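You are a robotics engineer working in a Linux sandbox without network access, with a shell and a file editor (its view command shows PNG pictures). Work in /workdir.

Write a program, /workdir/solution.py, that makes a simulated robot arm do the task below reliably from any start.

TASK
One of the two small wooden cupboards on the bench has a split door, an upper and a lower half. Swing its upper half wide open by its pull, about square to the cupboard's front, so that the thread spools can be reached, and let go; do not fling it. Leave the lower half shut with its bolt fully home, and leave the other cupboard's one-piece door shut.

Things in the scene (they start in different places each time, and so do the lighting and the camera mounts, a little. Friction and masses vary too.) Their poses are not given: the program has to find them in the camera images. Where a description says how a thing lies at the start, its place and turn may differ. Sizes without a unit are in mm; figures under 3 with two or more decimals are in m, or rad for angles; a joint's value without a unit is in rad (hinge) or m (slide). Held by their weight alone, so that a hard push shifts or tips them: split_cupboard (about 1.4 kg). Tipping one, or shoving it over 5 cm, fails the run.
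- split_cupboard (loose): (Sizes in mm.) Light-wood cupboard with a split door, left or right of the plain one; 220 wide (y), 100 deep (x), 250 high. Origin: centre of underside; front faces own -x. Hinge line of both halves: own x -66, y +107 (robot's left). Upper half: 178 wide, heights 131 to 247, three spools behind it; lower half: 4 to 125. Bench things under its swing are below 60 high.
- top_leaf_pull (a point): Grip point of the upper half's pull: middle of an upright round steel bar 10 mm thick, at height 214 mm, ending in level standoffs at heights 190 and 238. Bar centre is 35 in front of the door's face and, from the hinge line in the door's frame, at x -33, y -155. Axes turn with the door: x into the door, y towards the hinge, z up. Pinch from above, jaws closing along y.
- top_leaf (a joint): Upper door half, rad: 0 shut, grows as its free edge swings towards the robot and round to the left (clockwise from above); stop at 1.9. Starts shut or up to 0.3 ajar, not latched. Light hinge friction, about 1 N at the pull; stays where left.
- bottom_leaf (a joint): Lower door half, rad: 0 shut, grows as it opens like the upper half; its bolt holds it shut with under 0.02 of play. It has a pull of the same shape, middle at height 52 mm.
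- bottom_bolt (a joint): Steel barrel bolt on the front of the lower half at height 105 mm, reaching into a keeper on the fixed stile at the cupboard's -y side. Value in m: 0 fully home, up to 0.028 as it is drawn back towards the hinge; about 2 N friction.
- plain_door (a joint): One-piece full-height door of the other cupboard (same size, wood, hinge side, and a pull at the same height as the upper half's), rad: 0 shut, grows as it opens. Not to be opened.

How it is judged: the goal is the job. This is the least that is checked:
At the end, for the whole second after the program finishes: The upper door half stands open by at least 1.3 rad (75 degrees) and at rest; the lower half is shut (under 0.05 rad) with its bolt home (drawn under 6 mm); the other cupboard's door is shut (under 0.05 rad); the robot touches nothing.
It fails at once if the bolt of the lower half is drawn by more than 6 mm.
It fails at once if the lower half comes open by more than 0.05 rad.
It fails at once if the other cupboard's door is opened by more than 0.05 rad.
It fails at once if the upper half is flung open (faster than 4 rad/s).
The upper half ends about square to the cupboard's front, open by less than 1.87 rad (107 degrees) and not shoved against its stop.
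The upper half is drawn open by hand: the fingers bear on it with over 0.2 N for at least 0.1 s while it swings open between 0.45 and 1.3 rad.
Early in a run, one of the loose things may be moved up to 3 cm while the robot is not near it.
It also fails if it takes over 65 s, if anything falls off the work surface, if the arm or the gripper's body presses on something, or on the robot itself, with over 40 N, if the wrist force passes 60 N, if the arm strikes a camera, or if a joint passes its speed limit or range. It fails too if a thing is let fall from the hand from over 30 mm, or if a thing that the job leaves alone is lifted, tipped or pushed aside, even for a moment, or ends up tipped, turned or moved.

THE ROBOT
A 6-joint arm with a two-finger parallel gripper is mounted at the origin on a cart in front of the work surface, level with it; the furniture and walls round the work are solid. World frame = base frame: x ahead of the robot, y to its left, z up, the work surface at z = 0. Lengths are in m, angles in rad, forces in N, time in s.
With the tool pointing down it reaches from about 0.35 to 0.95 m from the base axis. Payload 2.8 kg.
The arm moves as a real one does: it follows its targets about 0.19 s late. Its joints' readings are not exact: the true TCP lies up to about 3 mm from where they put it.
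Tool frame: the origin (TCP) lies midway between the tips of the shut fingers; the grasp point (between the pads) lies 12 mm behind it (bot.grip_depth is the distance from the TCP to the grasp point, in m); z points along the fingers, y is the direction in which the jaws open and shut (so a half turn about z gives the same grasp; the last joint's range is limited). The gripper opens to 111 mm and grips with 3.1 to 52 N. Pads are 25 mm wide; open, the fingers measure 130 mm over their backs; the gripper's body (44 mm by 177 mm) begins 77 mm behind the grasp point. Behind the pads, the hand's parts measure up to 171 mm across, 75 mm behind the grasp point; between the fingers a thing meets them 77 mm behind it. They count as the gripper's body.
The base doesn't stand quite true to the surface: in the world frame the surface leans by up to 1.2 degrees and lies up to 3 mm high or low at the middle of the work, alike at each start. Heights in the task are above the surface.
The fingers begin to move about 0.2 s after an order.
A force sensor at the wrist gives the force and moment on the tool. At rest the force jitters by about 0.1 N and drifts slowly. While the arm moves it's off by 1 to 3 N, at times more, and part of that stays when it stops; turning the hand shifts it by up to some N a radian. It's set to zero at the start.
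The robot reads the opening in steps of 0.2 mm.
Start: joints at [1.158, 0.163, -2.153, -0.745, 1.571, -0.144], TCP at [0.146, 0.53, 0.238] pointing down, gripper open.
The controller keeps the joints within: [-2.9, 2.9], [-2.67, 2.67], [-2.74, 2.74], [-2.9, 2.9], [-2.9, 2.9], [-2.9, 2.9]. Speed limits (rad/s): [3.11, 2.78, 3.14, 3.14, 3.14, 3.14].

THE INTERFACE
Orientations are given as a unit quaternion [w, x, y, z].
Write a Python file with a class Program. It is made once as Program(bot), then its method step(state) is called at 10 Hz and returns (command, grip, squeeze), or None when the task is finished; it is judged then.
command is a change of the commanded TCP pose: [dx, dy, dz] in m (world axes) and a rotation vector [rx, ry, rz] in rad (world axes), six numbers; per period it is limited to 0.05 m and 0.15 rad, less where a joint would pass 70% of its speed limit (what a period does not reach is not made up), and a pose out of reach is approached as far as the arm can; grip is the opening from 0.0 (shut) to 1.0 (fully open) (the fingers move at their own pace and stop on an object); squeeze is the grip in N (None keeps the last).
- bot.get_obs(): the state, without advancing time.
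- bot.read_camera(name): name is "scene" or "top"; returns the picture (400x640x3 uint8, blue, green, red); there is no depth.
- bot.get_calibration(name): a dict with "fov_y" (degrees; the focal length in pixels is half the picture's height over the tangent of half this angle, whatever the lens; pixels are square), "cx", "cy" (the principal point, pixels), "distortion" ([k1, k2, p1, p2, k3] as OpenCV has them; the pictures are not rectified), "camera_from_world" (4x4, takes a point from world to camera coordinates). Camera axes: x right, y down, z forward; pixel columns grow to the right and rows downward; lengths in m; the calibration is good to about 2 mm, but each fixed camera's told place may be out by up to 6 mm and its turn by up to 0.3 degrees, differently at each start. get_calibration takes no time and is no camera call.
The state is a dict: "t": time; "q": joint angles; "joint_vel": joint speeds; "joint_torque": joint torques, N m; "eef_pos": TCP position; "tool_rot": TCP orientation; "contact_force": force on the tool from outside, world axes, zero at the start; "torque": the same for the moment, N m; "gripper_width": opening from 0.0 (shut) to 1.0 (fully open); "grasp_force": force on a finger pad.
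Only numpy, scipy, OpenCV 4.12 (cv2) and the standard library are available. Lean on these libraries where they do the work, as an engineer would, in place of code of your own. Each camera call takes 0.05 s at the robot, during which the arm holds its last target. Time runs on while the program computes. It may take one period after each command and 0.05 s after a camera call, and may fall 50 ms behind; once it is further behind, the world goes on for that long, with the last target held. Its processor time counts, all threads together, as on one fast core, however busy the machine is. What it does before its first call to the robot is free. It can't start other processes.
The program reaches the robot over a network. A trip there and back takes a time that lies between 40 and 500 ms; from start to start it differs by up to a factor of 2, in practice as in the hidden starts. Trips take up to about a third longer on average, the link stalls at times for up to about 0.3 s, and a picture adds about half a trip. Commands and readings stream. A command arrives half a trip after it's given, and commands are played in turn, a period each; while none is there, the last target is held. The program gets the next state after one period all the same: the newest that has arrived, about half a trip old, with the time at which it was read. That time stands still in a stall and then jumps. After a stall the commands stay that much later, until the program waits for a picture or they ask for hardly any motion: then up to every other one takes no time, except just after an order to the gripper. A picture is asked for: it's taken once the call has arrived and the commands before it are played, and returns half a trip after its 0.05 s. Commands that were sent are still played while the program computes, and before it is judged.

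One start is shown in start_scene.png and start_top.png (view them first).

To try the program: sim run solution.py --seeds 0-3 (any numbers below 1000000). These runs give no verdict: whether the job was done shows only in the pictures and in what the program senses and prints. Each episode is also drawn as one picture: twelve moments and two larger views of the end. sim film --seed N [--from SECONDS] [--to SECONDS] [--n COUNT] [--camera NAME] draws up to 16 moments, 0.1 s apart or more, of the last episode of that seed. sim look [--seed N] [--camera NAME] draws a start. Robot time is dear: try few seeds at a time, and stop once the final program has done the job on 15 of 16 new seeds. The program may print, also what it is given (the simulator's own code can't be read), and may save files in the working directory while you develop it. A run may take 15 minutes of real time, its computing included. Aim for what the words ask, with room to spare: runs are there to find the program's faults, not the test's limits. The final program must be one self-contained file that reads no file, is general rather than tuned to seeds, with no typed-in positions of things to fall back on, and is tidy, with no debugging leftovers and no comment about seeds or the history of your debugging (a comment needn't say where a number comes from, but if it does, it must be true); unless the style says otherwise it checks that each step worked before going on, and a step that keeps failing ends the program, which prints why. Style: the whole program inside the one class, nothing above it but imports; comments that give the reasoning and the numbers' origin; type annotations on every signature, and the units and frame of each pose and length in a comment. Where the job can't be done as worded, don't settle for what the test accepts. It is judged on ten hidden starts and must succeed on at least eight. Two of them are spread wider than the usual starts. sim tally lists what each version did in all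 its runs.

View /workdir/start_scene.png

View /workdir/start_top.png

```bash
cd /workdir; ls -la; sim --help; sim run --help; sim look --help; sim film --help; nproc; python3 -V
```

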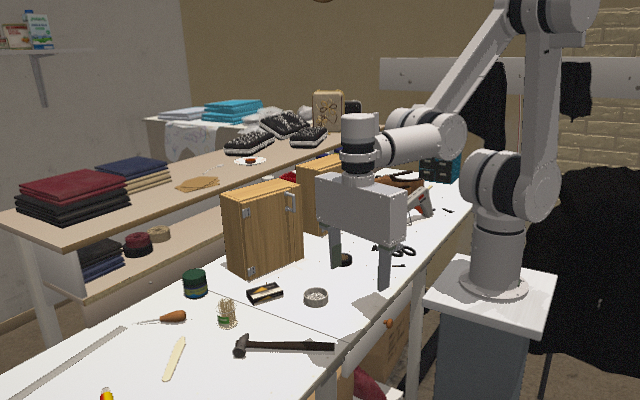

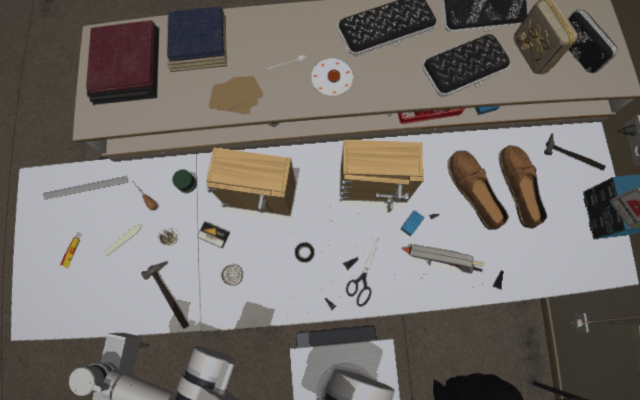

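```text
total 764
drwxr-xr-x  3 agent agent   4096 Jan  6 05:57 .
drwxr-xr-x 23 root  root    4096 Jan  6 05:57 ..
drwxr-xr-x  2 agent agent   4096 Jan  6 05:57 pics
-rw-r--r--  1 agent agent 445541 Jan  1  1970 start_scene.png
-rw-r--r--  1 agent agent 323331 Jan  1  1970 start_top.png
usage: sim [-h] {run,look,film,tally} ...

positional arguments:
  {run,look,film,tally}

options:
  -h, --help            show this help message and exit
usage: sim run [-h] [--seeds SEEDS] [--film] program

positional arguments:
  program

options:
  -h, --help     show this help message and exit
  --seeds SEEDS
  --film
usage: sim look [-h] [--seed SEED] [--camera CAMERA]

options:
  -h, --help       show this help message and exit
  --seed SEED
  --camera CAMERA
usage: sim film [-h] [--seed SEED] [--from START] [--to STOP] [--n N]
                [--camera CAMERA]

options:
  -h, --help       show this help message and exit
  --seed SEED
  --from START
  --to STOP
  --n N
  --camera CAMERA
4
Python 3.13.15
```

```bash
cd /workdir; for s in 0 1 2; do sim look --seed $s --camera top; sim look --seed $s --camera scene; done; ls pics; sim tally; python3 -c "import cv2,scipy,numpy;print(cv2.__version__,scipy.__version__,numpy.__version__)"; pip list 2>/dev/null
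```

```text
picture: /workdir/pics/look_1.png
picture: /workdir/pics/look_2.png
picture: /workdir/pics/look_3.png
picture: /workdir/pics/look_4.png
picture: /workdir/pics/look_5.png
picture: /workdir/pics/look_6.png
look_1.png
look_2.png
look_3.png
look_4.png
look_5.png
look_6.png
no runs yet
4.12.0 1.16.1 2.3.5
```

```bash
cd /workdir; python3 -c "
import cv2,numpy as np
I=[cv2.imread(f'pics/look_{i}.png') for i in range(1,7)]
print([i.shape for i in I])
cv2.imwrite('m.png',np.vstack([np.hstack(I[i:i+2]) for i in (0,2,4)]))
a=cv2.imread('start_top.png')
cv2.imwrite('z.png',cv2.resize(a[120:240,190:450],None,fx=5,fy=5,interpolation=cv2.INTER_CUBIC))
"
```

View /workdir/m.png

View /workdir/z.png

```text
[(400, 640, 3), (400, 640, 3), (400, 640, 3), (400, 640, 3), (400, 640, 3), (400, 640, 3)]
```

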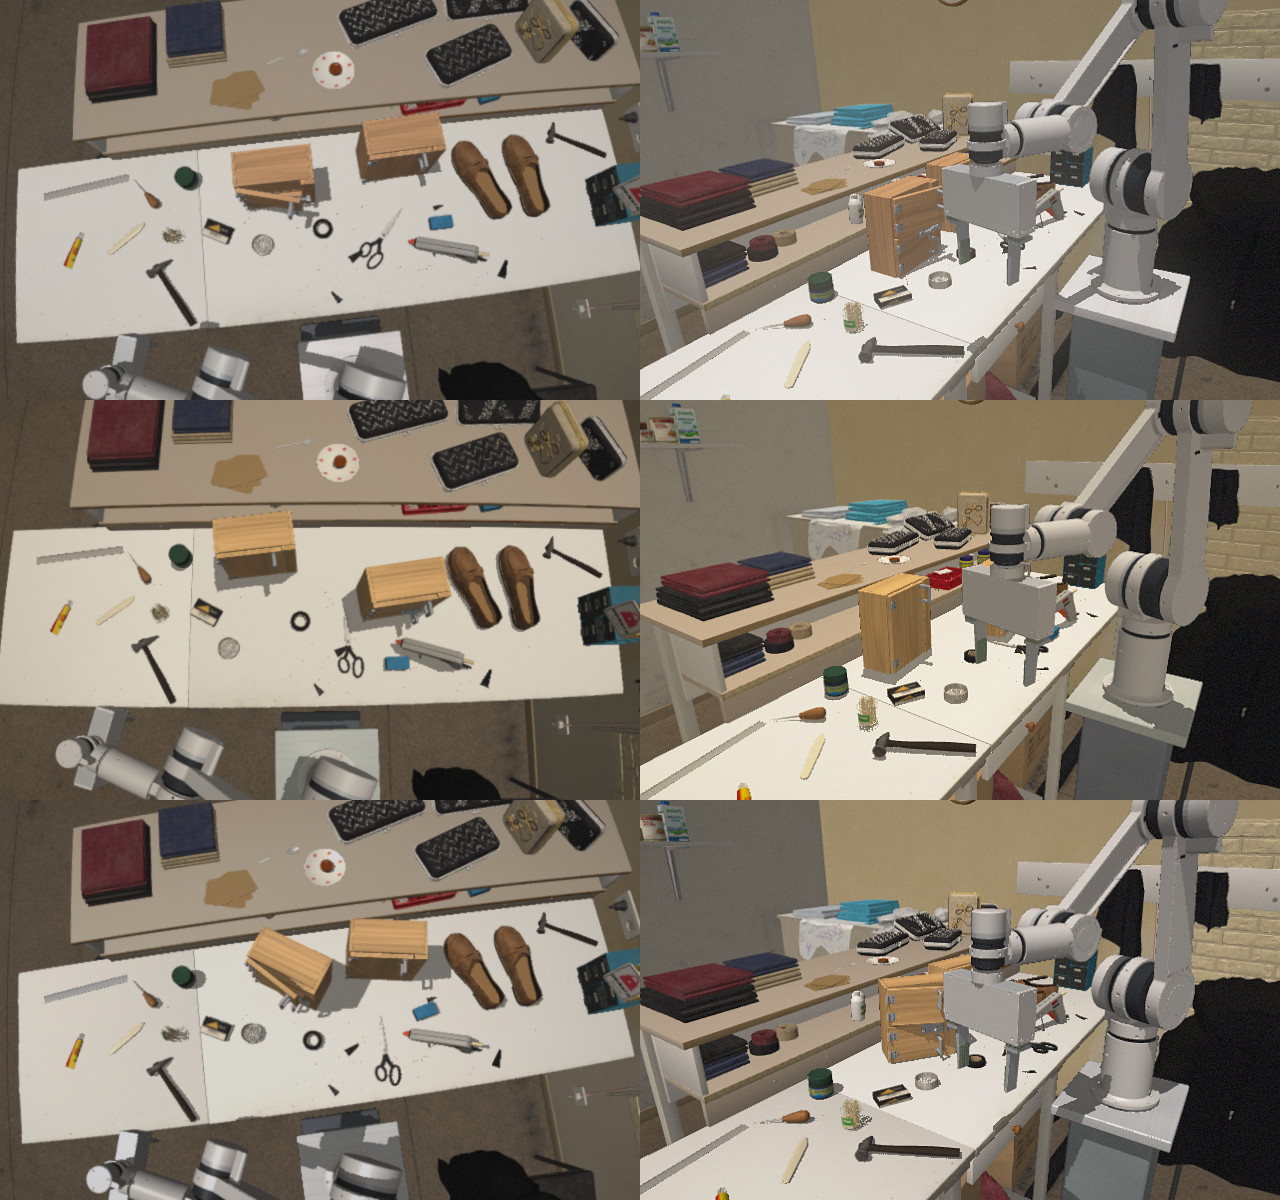

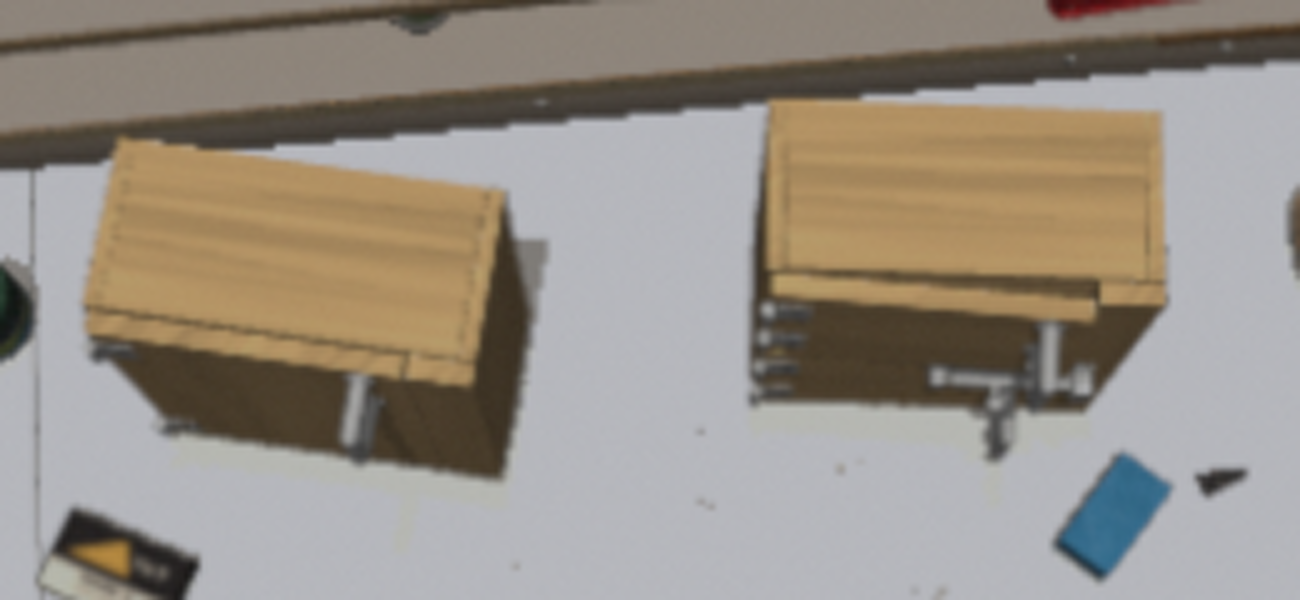

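```bash
cd /workdir; mkdir -p data; cat > cap.py <<'E'
import numpy as np, pickle, time
class Program:
    def __init__(s,bot):
        s.bot=bot
    def step(s,st):
        d={n:(s.bot.read_camera(n),s.bot.get_calibration(n)) for n in("top","scene")}
        d['st']=st
        pickle.dump(d,open(f'/workdir/data/c_{time.time():.3f}.pkl','wb'))
        np.set_printoptions(precision=3,suppress=True)
        for n in("top","scene"):
            c=d[n][1];T=np.array(c['camera_from_world']);print(n,np.linalg.inv(T)[:3,3],T[2,:3],c['fov_y'],c['cx'],c['cy'],c['distortion'])
        print(st,s.bot.get_obs()['t'],s.bot.grip_depth)
        return None
E
sim run cap.py --seeds 0-3; ls data
```

```text
seed 0: ran (2.02 s)
  peaks (forces smoothed over 0.04 s; joint_speed as a share of its limit): {'wrist_N': 0.02, 'joint_speed': 0.0}
  printed:
    top [0.258 0.092 1.422] [ 0.23  -0.04  -0.972] 47.837037000396364 321.1171978781148 198.25548866782847 [-0.123  0.     0.     0.     0.   ]
    scene [-0.2    1.153  0.601] [ 0.506 -0.799 -0.324] 48.99692782488128 318.47198344270583 209.71312218374624 [-0.019  0.     0.     0.     0.   ]
    {'t': 0.0, 'q': array([ 1.158,  0.163, -2.154, -0.744,  1.571, -0.144]), 'joint_vel': array([ 0.002, -0.001, -0.003, -0.001, -0.003, -0.   ]), 'joint_torque': array([  0.514, -22.683,  22.465,  -4.371,   0.02 ,   0.002]), 'eef_pos': array([0.146, 0.53 , 0.238]), 'tool_rot': array([ 0.   ,  0.795,  0.606, -0.001]), 'contact_force': array([0., 0., 0.]), 'torque': array([-0.   , -0.001,  0.001]), 'grasp_force': 0.0, 'gripper_width': 0.9998377793799567} 0.6167 0.0115
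seed 1: ran (1.91 s)
  peaks (forces smoothed over 0.04 s; joint_speed as a share of its limit): {'wrist_N': 0.02, 'joint_speed': 0.0}
  printed:
    top [0.258 0.081 1.418] [ 0.206 -0.045 -0.978] 47.837037000396364 321.1171978781148 198.25548866782847 [-0.123  0.     0.     0.     0.   ]
    scene [-0.184  1.172  0.603] [ 0.525 -0.786 -0.327] 48.99692782488128 318.47198344270583 209.71312218374624 [-0.019  0.     0.     0.     0.   ]
    {'t': 0.0, 'q': array([ 1.158,  0.163, -2.154, -0.745,  1.571, -0.144]), 'joint_vel': array([-0.001,  0.001, -0.003, -0.   ,  0.004,  0.003]), 'joint_torque': array([  0.515, -22.689,  22.467,  -4.37 ,   0.024,   0.004]), 'eef_pos': array([0.146, 0.53 , 0.238]), 'tool_rot': array([ 0.   ,  0.795,  0.606, -0.001]), 'contact_force': array([0., 0., 0.]), 'torque': array([0.014, 0.009, 0.005]), 'grasp_force': 0.0, 'gripper_width': 0.9998377793799567} 0.525 0.0115
seed 2: ran (1.85 s)
  peaks (forces smoothed over 0.04 s; joint_speed as a share of its limit): {'wrist_N': 0.02, 'joint_speed': 0.0}
  printed:
    top [0.244 0.074 1.447] [ 0.225 -0.035 -0.974] 47.837037000396364 321.1171978781148 198.25548866782847 [-0.123  0.     0.     0.     0.   ]
    scene [-0.204  1.153  0.609] [ 0.516 -0.79  -0.33 ] 48.99692782488128 318.47198344270583 209.71312218374624 [-0.019  0.     0.     0.     0.   ]
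    {'t': 0.0, 'q': array([ 1.158,  0.163, -2.154, -0.744,  1.571, -0.144]), 'joint_vel': array([-0.001, -0.001,  0.002,  0.001,  0.002, -0.003]), 'joint_torque': array([  0.514, -22.692,  22.464,  -4.371,   0.02 ,  -0.003]), 'eef_pos': array([0.146, 0.53 , 0.238]), 'tool_rot': array([ 0.   ,  0.795,  0.606, -0.001]), 'contact_force': array([0., 0., 0.]), 'torque': array([-0.   ,  0.002,  0.002]), 'grasp_force': 0.0, 'gripper_width': 0.9998377793799567} 0.475 0.0115
seed 3: ran (1.75 s)
  peaks (forces smoothed over 0.04 s; joint_speed as a share of its limit): {'wrist_N': 0.02, 'joint_speed': 0.0}
  printed:
    top [0.259 0.073 1.442] [ 0.213 -0.035 -0.976] 47.837037000396364 321.1171978781148 198.25548866782847 [-0.123  0.     0.     0.     0.   ]
    scene [-0.195  1.165  0.613] [ 0.52  -0.791 -0.321] 48.99692782488128 318.47198344270583 209.71312218374624 [-0.019  0.     0.     0.     0.   ]
    {'t': 0.0, 'q': array([ 1.158,  0.163, -2.154, -0.744,  1.571, -0.144]), 'joint_vel': array([-0.002,  0.002,  0.   ,  0.002, -0.   , -0.002]), 'joint_torque': array([  0.511, -22.698,  22.463,  -4.367,   0.022,  -0.001]), 'eef_pos': array([0.146, 0.53 , 0.238]), 'tool_rot': array([ 0.   ,  0.795,  0.606, -0.001]), 'contact_force': array([0., 0., 0.]), 'torque': array([-0.011,  0.002,  0.008]), 'grasp_force': 0.0, 'gripper_width': 0.9998377793799567} 0.3917 0.0115
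4 run
c_1799215135.030.pkl
c_1799215135.306.pkl
c_1799215135.381.pkl
c_1799215136.894.pkl
```

```bash
cd /workdir; rm data/*; cat > cap.py <<'E'
import numpy as np, pickle, time
from scipy.spatial.transform import Rotation as R
class Program:
    def __init__(s,bot):
        s.bot=bot; s.g=s.run(); s.log=[]
    def step(s,st):
        s.st=st; s.log.append(st)
        return next(s.g,None)
    def run(s):
        p0=s.st['eef_pos'].copy(); p1=np.array([0.25,0.27,0.45]); n=14
        u=(1-np.cos(np.linspace(0,np.pi,n+1)))/2
        for d in np.diff(u): yield np.r_[(p1-p0)*d,0,0,-0.26*d],1.0,None
        for i in range(4): yield np.zeros(6),1.0,None
        d={n:(s.bot.read_camera(n),s.bot.get_calibration(n)) for n in("top","scene")}
        d['st']=s.bot.get_obs(); d['log']=s.log
        f=f'/workdir/data/c_{time.time():.3f}.pkl'
        pickle.dump(d,open(f,'wb')); print(f,d['st']['q'],d['st']['eef_pos'],d['st']['contact_force'])
E
sim run cap.py --seeds 0-7 | tee log0; python3 - <<'E'
import re,os
t=open('/workdir/log0').read()
for s,f in re.findall(r'seed (\d+):.*?(/workdir/data/\S+pkl)',t,re.S): os.rename(f,f'/workdir/data/s{s}.pkl')
import pickle,cv2,numpy as np
D=[pickle.load(open(f'/workdir/data/s{s}.pkl','rb')) for s in range(8)]
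r=[np.hstack([cv2.resize(d['top'][0][90:260,170:490],None,fx=2,fy=2,interpolation=cv2.INTER_CUBIC),cv2.resize(d['scene'][0][125:295,160:480],None,fx=2,fy=2,interpolation=cv2.INTER_CUBIC)]) for d in D]
cv2.imwrite('/workdir/m.png',np.vstack(r[:4]));cv2.imwrite('/workdir/z.png',np.vstack(r[4:]))
E
```

View /workdir/m.png

View /workdir/z.png

```text
seed 0: ran (3.83 s)
  peaks (forces smoothed over 0.04 s; joint_speed as a share of its limit): {'wrist_N': 0.86, 'joint_speed': 0.31}
  printed:
    /workdir/data/c_1799215182.164.pkl [ 0.60781544 -0.52685338 -2.02526001  0.07213969  1.57079556 -0.43421837] [0.25005159 0.27036038 0.45066911] [-0.13534763  0.34521523 -0.59590805]
seed 1: ran (3.71 s)
  peaks (forces smoothed over 0.04 s; joint_speed as a share of its limit): {'wrist_N': 0.85, 'joint_speed': 0.31}
  printed:
    /workdir/data/c_1799215182.352.pkl [ 0.60794786 -0.52615947 -2.02511497  0.07219092  1.57078465 -0.43425877] [0.25011932 0.27046245 0.45049077] [-0.13957381  0.15513544 -0.03555462]
seed 2: ran (3.65 s)
  peaks (forces smoothed over 0.04 s; joint_speed as a share of its limit): {'wrist_N': 0.84, 'joint_speed': 0.31}
  printed:
    /workdir/data/c_1799215181.732.pkl [ 0.60794981 -0.52568767 -2.02515423  0.07217145  1.57076219 -0.43428179] [0.25017805 0.27049783 0.45030294] [-0.09914518 -0.22790714 -0.1355812 ]
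seed 3: ran (3.56 s)
  peaks (forces smoothed over 0.04 s; joint_speed as a share of its limit): {'wrist_N': 0.86, 'joint_speed': 0.31}
  printed:
    /workdir/data/c_1799215182.094.pkl [ 0.60807687 -0.52542347 -2.02519073  0.07215168  1.57075911 -0.43427973] [0.25017478 0.2705504  0.45019144] [-0.1597443   0.03867886 -0.78069764]
seed 4: ran (3.56 s)
  peaks (forces smoothed over 0.04 s; joint_speed as a share of its limit): {'wrist_N': 0.85, 'joint_speed': 0.31}
  printed:
    /workdir/data/c_1799215194.701.pkl [ 0.60805855 -0.5253188  -2.02527429  0.07211596  1.57082059 -0.43420422] [0.25017731 0.27056149 0.45011408] [ 0.11004333  0.46100543 -0.04192088]
seed 5: ran (3.76 s)
  peaks (forces smoothed over 0.04 s; joint_speed as a share of its limit): {'wrist_N': 0.86, 'joint_speed': 0.31}
  printed:
    /workdir/data/c_1799215194.828.pkl [ 0.60778621 -0.52667011 -2.02514201  0.07215582  1.57081088 -0.43431865] [0.25009745 0.2703838  0.45066678] [-0.01650398 -0.03112151 -0.04767961]
seed 6: ran (3.78 s)
  peaks (forces smoothed over 0.04 s; joint_speed as a share of its limit): {'wrist_N': 0.84, 'joint_speed': 0.31}
  printed:
    /workdir/data/c_1799215194.903.pkl [ 0.60789367 -0.52663407 -2.02509691  0.07218999  1.57080297 -0.43417268] [0.25007512 0.27041312 0.45067199] [-0.33029226  0.18023884 -0.20103778]
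seed 7: ran (3.62 s)
  peaks (forces smoothed over 0.04 s; joint_speed as a share of its limit): {'wrist_N': 0.86, 'joint_speed': 0.31}
  printed:
    /workdir/data/c_1799215195.260.pkl [ 0.608007   -0.52587535 -2.02524552  0.07221753  1.57075522 -0.43420553] [0.25011566 0.27047751 0.45030847] [-0.50570259  0.03034071 -0.15317197]
seed 0 drawn, picture: /workdir/pics/film_12_0.png
seed 1 drawn, picture: /workdir/pics/film_12_1.png
seed 2 drawn, picture: /workdir/pics/film_12_2.png
seed 3 drawn, picture: /workdir/pics/film_12_3.png
seed 4 drawn, picture: /workdir/pics/film_12_4.png
seed 5 drawn, picture: /workdir/pics/film_12_5.png
seed 6 drawn, picture: /workdir/pics/film_12_6.png
seed 7 drawn, picture: /workdir/pics/film_12_7.png
8 run
```

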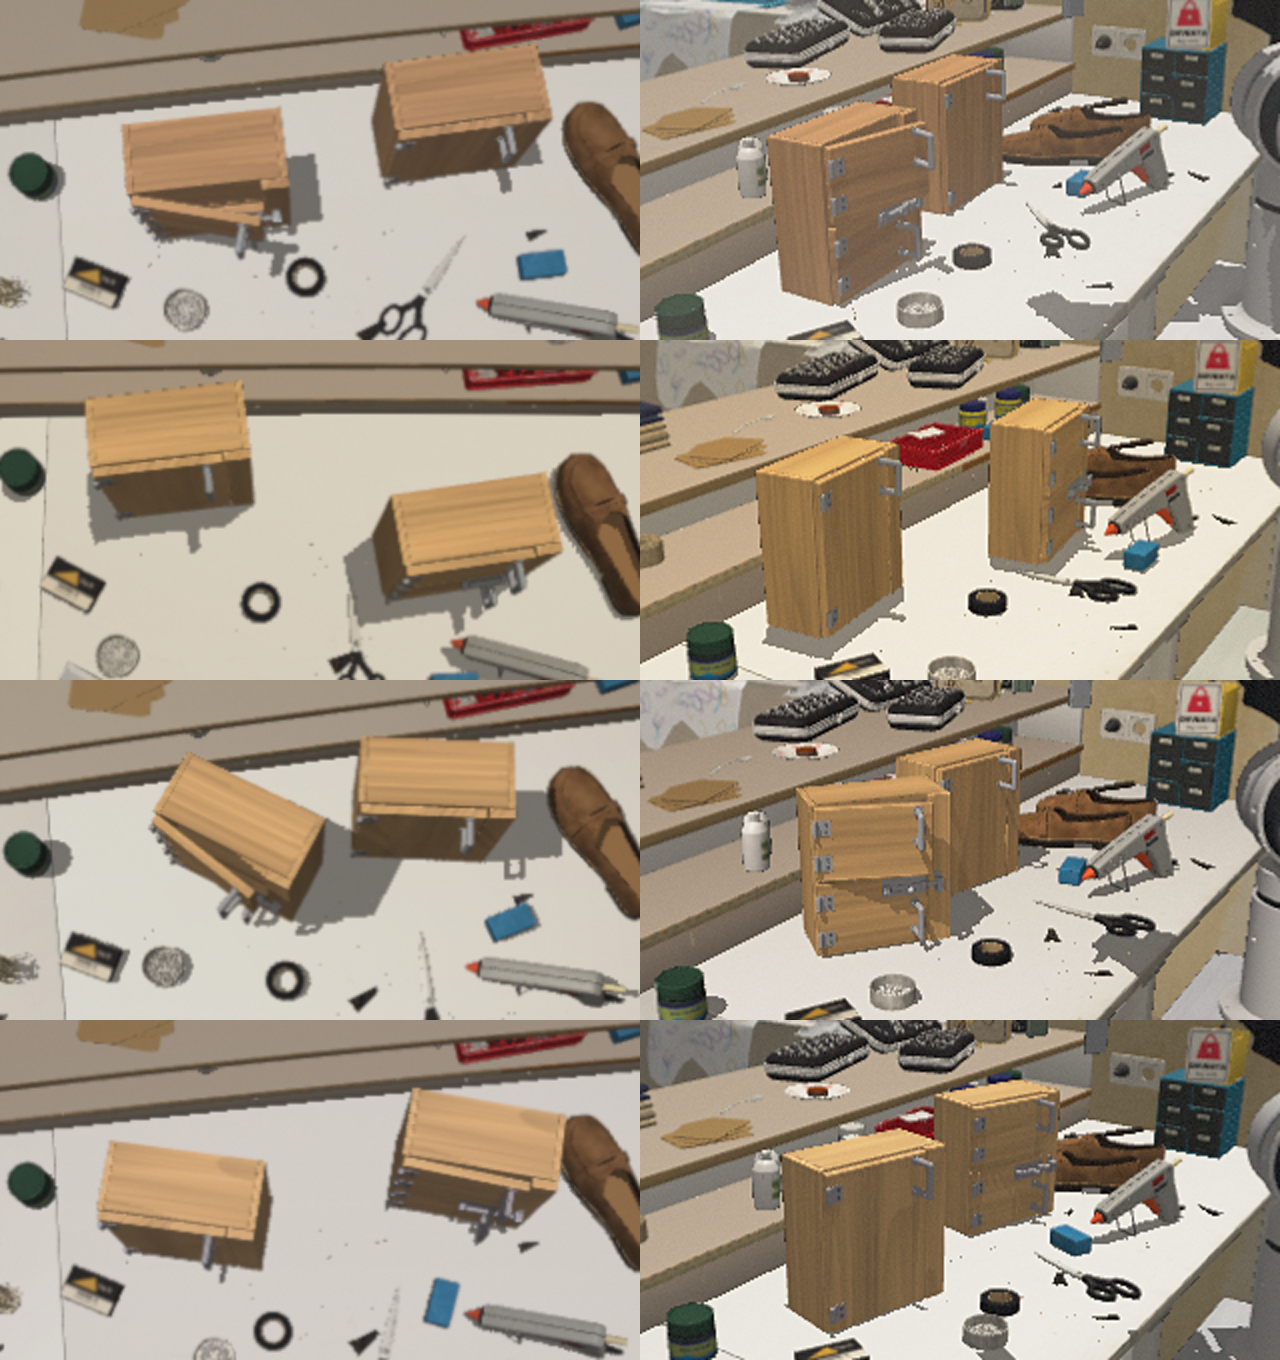

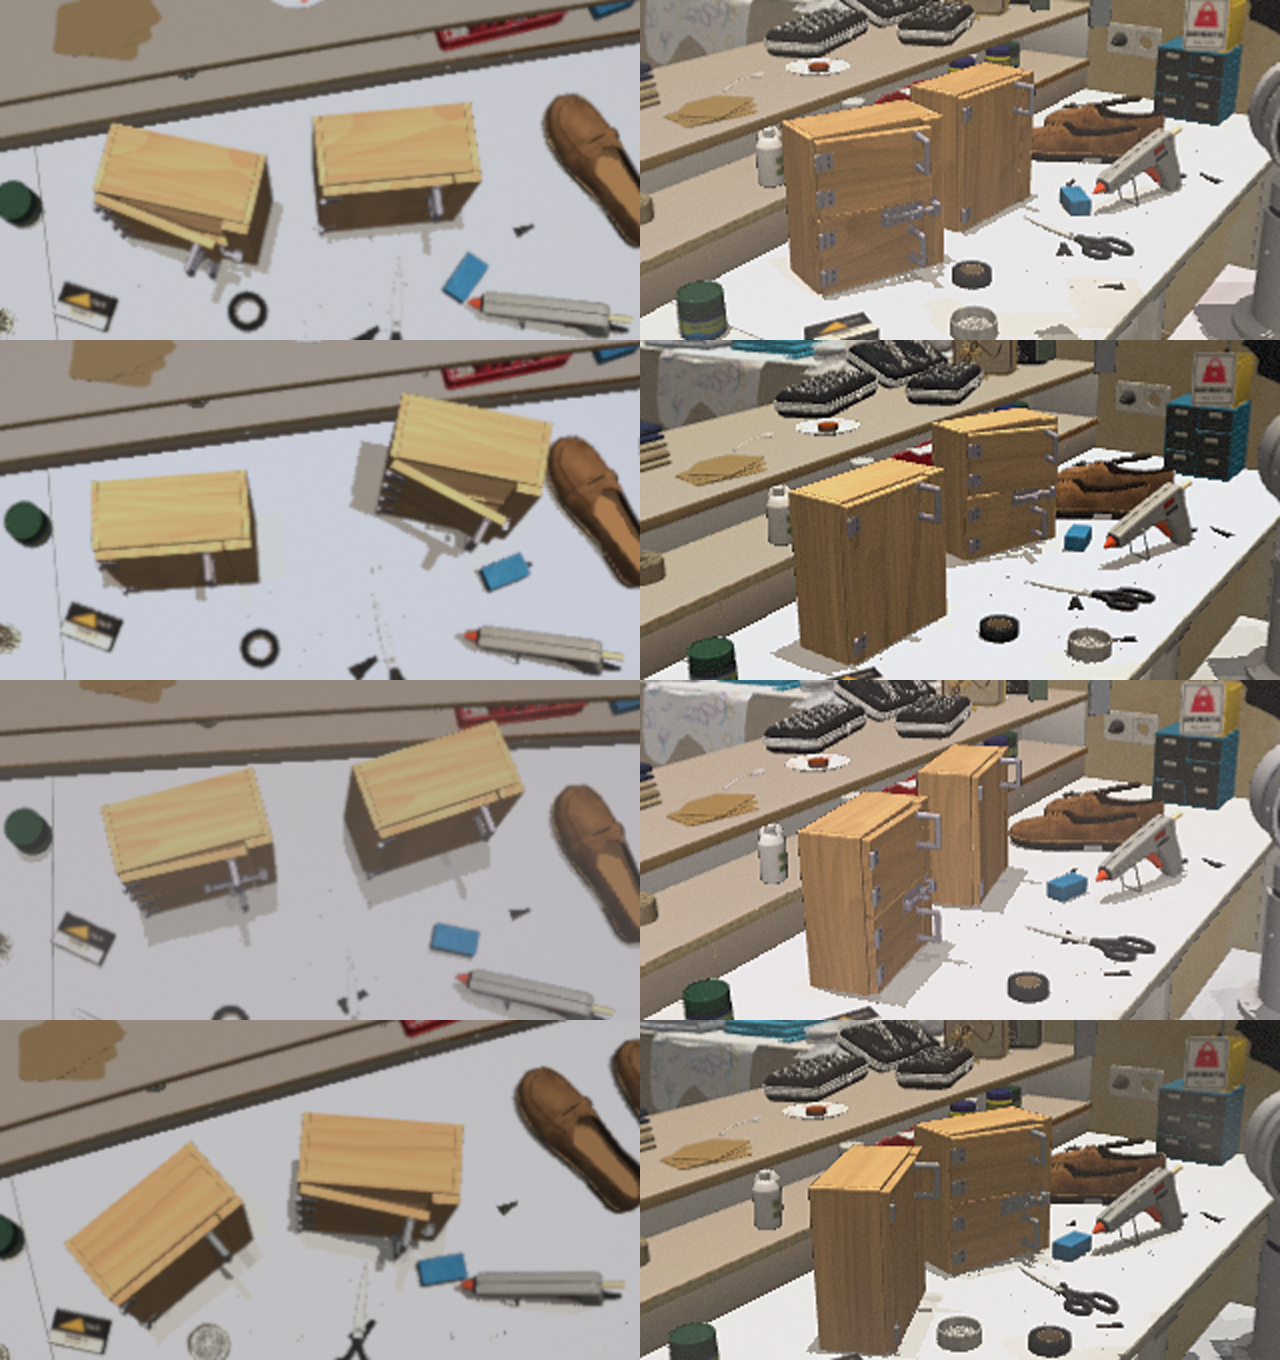

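```bash
cd /workdir; cat > v0.py <<'E'
import pickle,cv2,numpy as np
from scipy.spatial.transform import Rotation as R
def proj(cal,P):
    T=np.array(cal['camera_from_world']);f=200/np.tan(np.radians(cal['fov_y'])/2)
    K=np.array([[f,0,cal['cx']],[0,f,cal['cy']],[0,0,1]])
    return cv2.projectPoints(P.reshape(-1,3)@T[:3,:3].T+T[:3,3],np.zeros(3),np.zeros(3),K,np.array(cal['distortion']))[0].reshape(P.shape[:-1]+(2,))
def coarse(img,cal):
    s=0.004;xs=np.arange(0.25,1.05,s);ys=np.arange(-0.7,0.7,s)
    X,Y=np.meshgrid(xs,ys,indexing='ij');uv=proj(cal,np.stack([X,Y,X*0+.25],-1)).astype(np.float32)
    f=img.astype(np.float32);F=np.sqrt(np.clip(f[...,2]-f[...,0],0,None)*f[...,1])
    M=cv2.remap(F,uv[...,0],uv[...,1],cv2.INTER_LINEAR)
    g=np.arange(-38,39)*s;A,B=np.meshgrid(g,g,indexing='ij')
    yaws=np.arange(-0.9,0.91,0.05);S=[]
    for a in yaws:
        u=A*np.cos(a)+B*np.sin(a);v=-A*np.sin(a)+B*np.cos(a)
        d=np.maximum(abs(u+.005)-.055,abs(v)-.11)
        i=d<0;o=(d>0)&(d<.016)
        S.append(cv2.filter2D(M,-1,(i/i.sum()-o/o.sum()).astype(np.float32)))
    S=np.array(S);b=S.max(0);out=[]
    for k in range(3):
        i,j=np.unravel_index(b.argmax(),b.shape);out.append((xs[i],ys[j],yaws[S[:,i,j].argmax()],b[i,j]))
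        b[np.hypot(X-xs[i],Y-ys[j])<.17]=-1
    return out
if __name__=='__main__':
  rows=[]
  for s in range(8):
    d=pickle.load(open(f'data/s{s}.pkl','rb'));c=coarse(*d['top']);print(np.round(c,3).tolist())
    r=[]
    for x,y,a,_ in sorted(c[:2],key=lambda c:-c[1]):
        Rm=R.from_euler('z',a).as_matrix()
        U,V=np.meshgrid(np.arange(130,-130,-.8),np.arange(70,-130,-.8));P=np.stack([V,U,U*0+250],-1)/1e3@Rm.T+[x,y,0]
        uv=proj(d['top'][1],P).astype(np.float32);t=cv2.remap(d['top'][0],uv[...,0],uv[...,1],cv2.INTER_CUBIC)
        U,V=np.meshgrid(np.arange(130,-130,-.8),np.arange(280,-20,-1.2));P=np.stack([U*0-64,U,V],-1)/1e3@Rm.T+[x,y,0]
        uv=proj(d['scene'][1],P).astype(np.float32);r+=[t,cv2.remap(d['scene'][0],uv[...,0],uv[...,1],cv2.INTER_CUBIC)]
    rows.append(np.hstack(r))
  cv2.imwrite('m.png',np.vstack(rows[:6]))
E
python3 v0.py
```

View /workdir/m.png

View /workdir/pics/film_12_2.png

```text
[[0.654, 0.164, -0.05, 45.852], [0.694, -0.208, 0.05, 41.145], [1.042, -0.408, 0.35, 24.865]]
[[0.554, -0.212, 0.15, 54.886], [0.69, 0.212, 0.1, 49.935], [0.838, 0.636, 0.0, 28.961]]
[[0.67, -0.184, -0.15, 57.796], [0.654, 0.1, -0.7, 54.722], [0.85, 0.636, 0.0, 27.183]]
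[[0.606, 0.188, -0.25, 62.055], [0.638, -0.24, -0.25, 55.164], [1.042, -0.412, 0.35, 24.887]]
[[0.614, -0.12, -0.1, 89.06], [0.63, 0.176, -0.4, 73.152], [0.538, -0.4, -0.9, 38.195]]
[[0.618, 0.2, -0.05, 92.059], [0.666, -0.236, -0.4, 67.289], [0.574, -0.38, -0.75, 28.574]]
[[0.634, 0.176, 0.2, 71.43], [0.678, -0.18, 0.25, 56.656], [0.55, -0.412, -0.9, 31.84]]
[[0.598, 0.2, 0.45, 86.209], [0.602, -0.124, -0.4, 80.288], [0.55, -0.4, -0.9, 31.109]]
```

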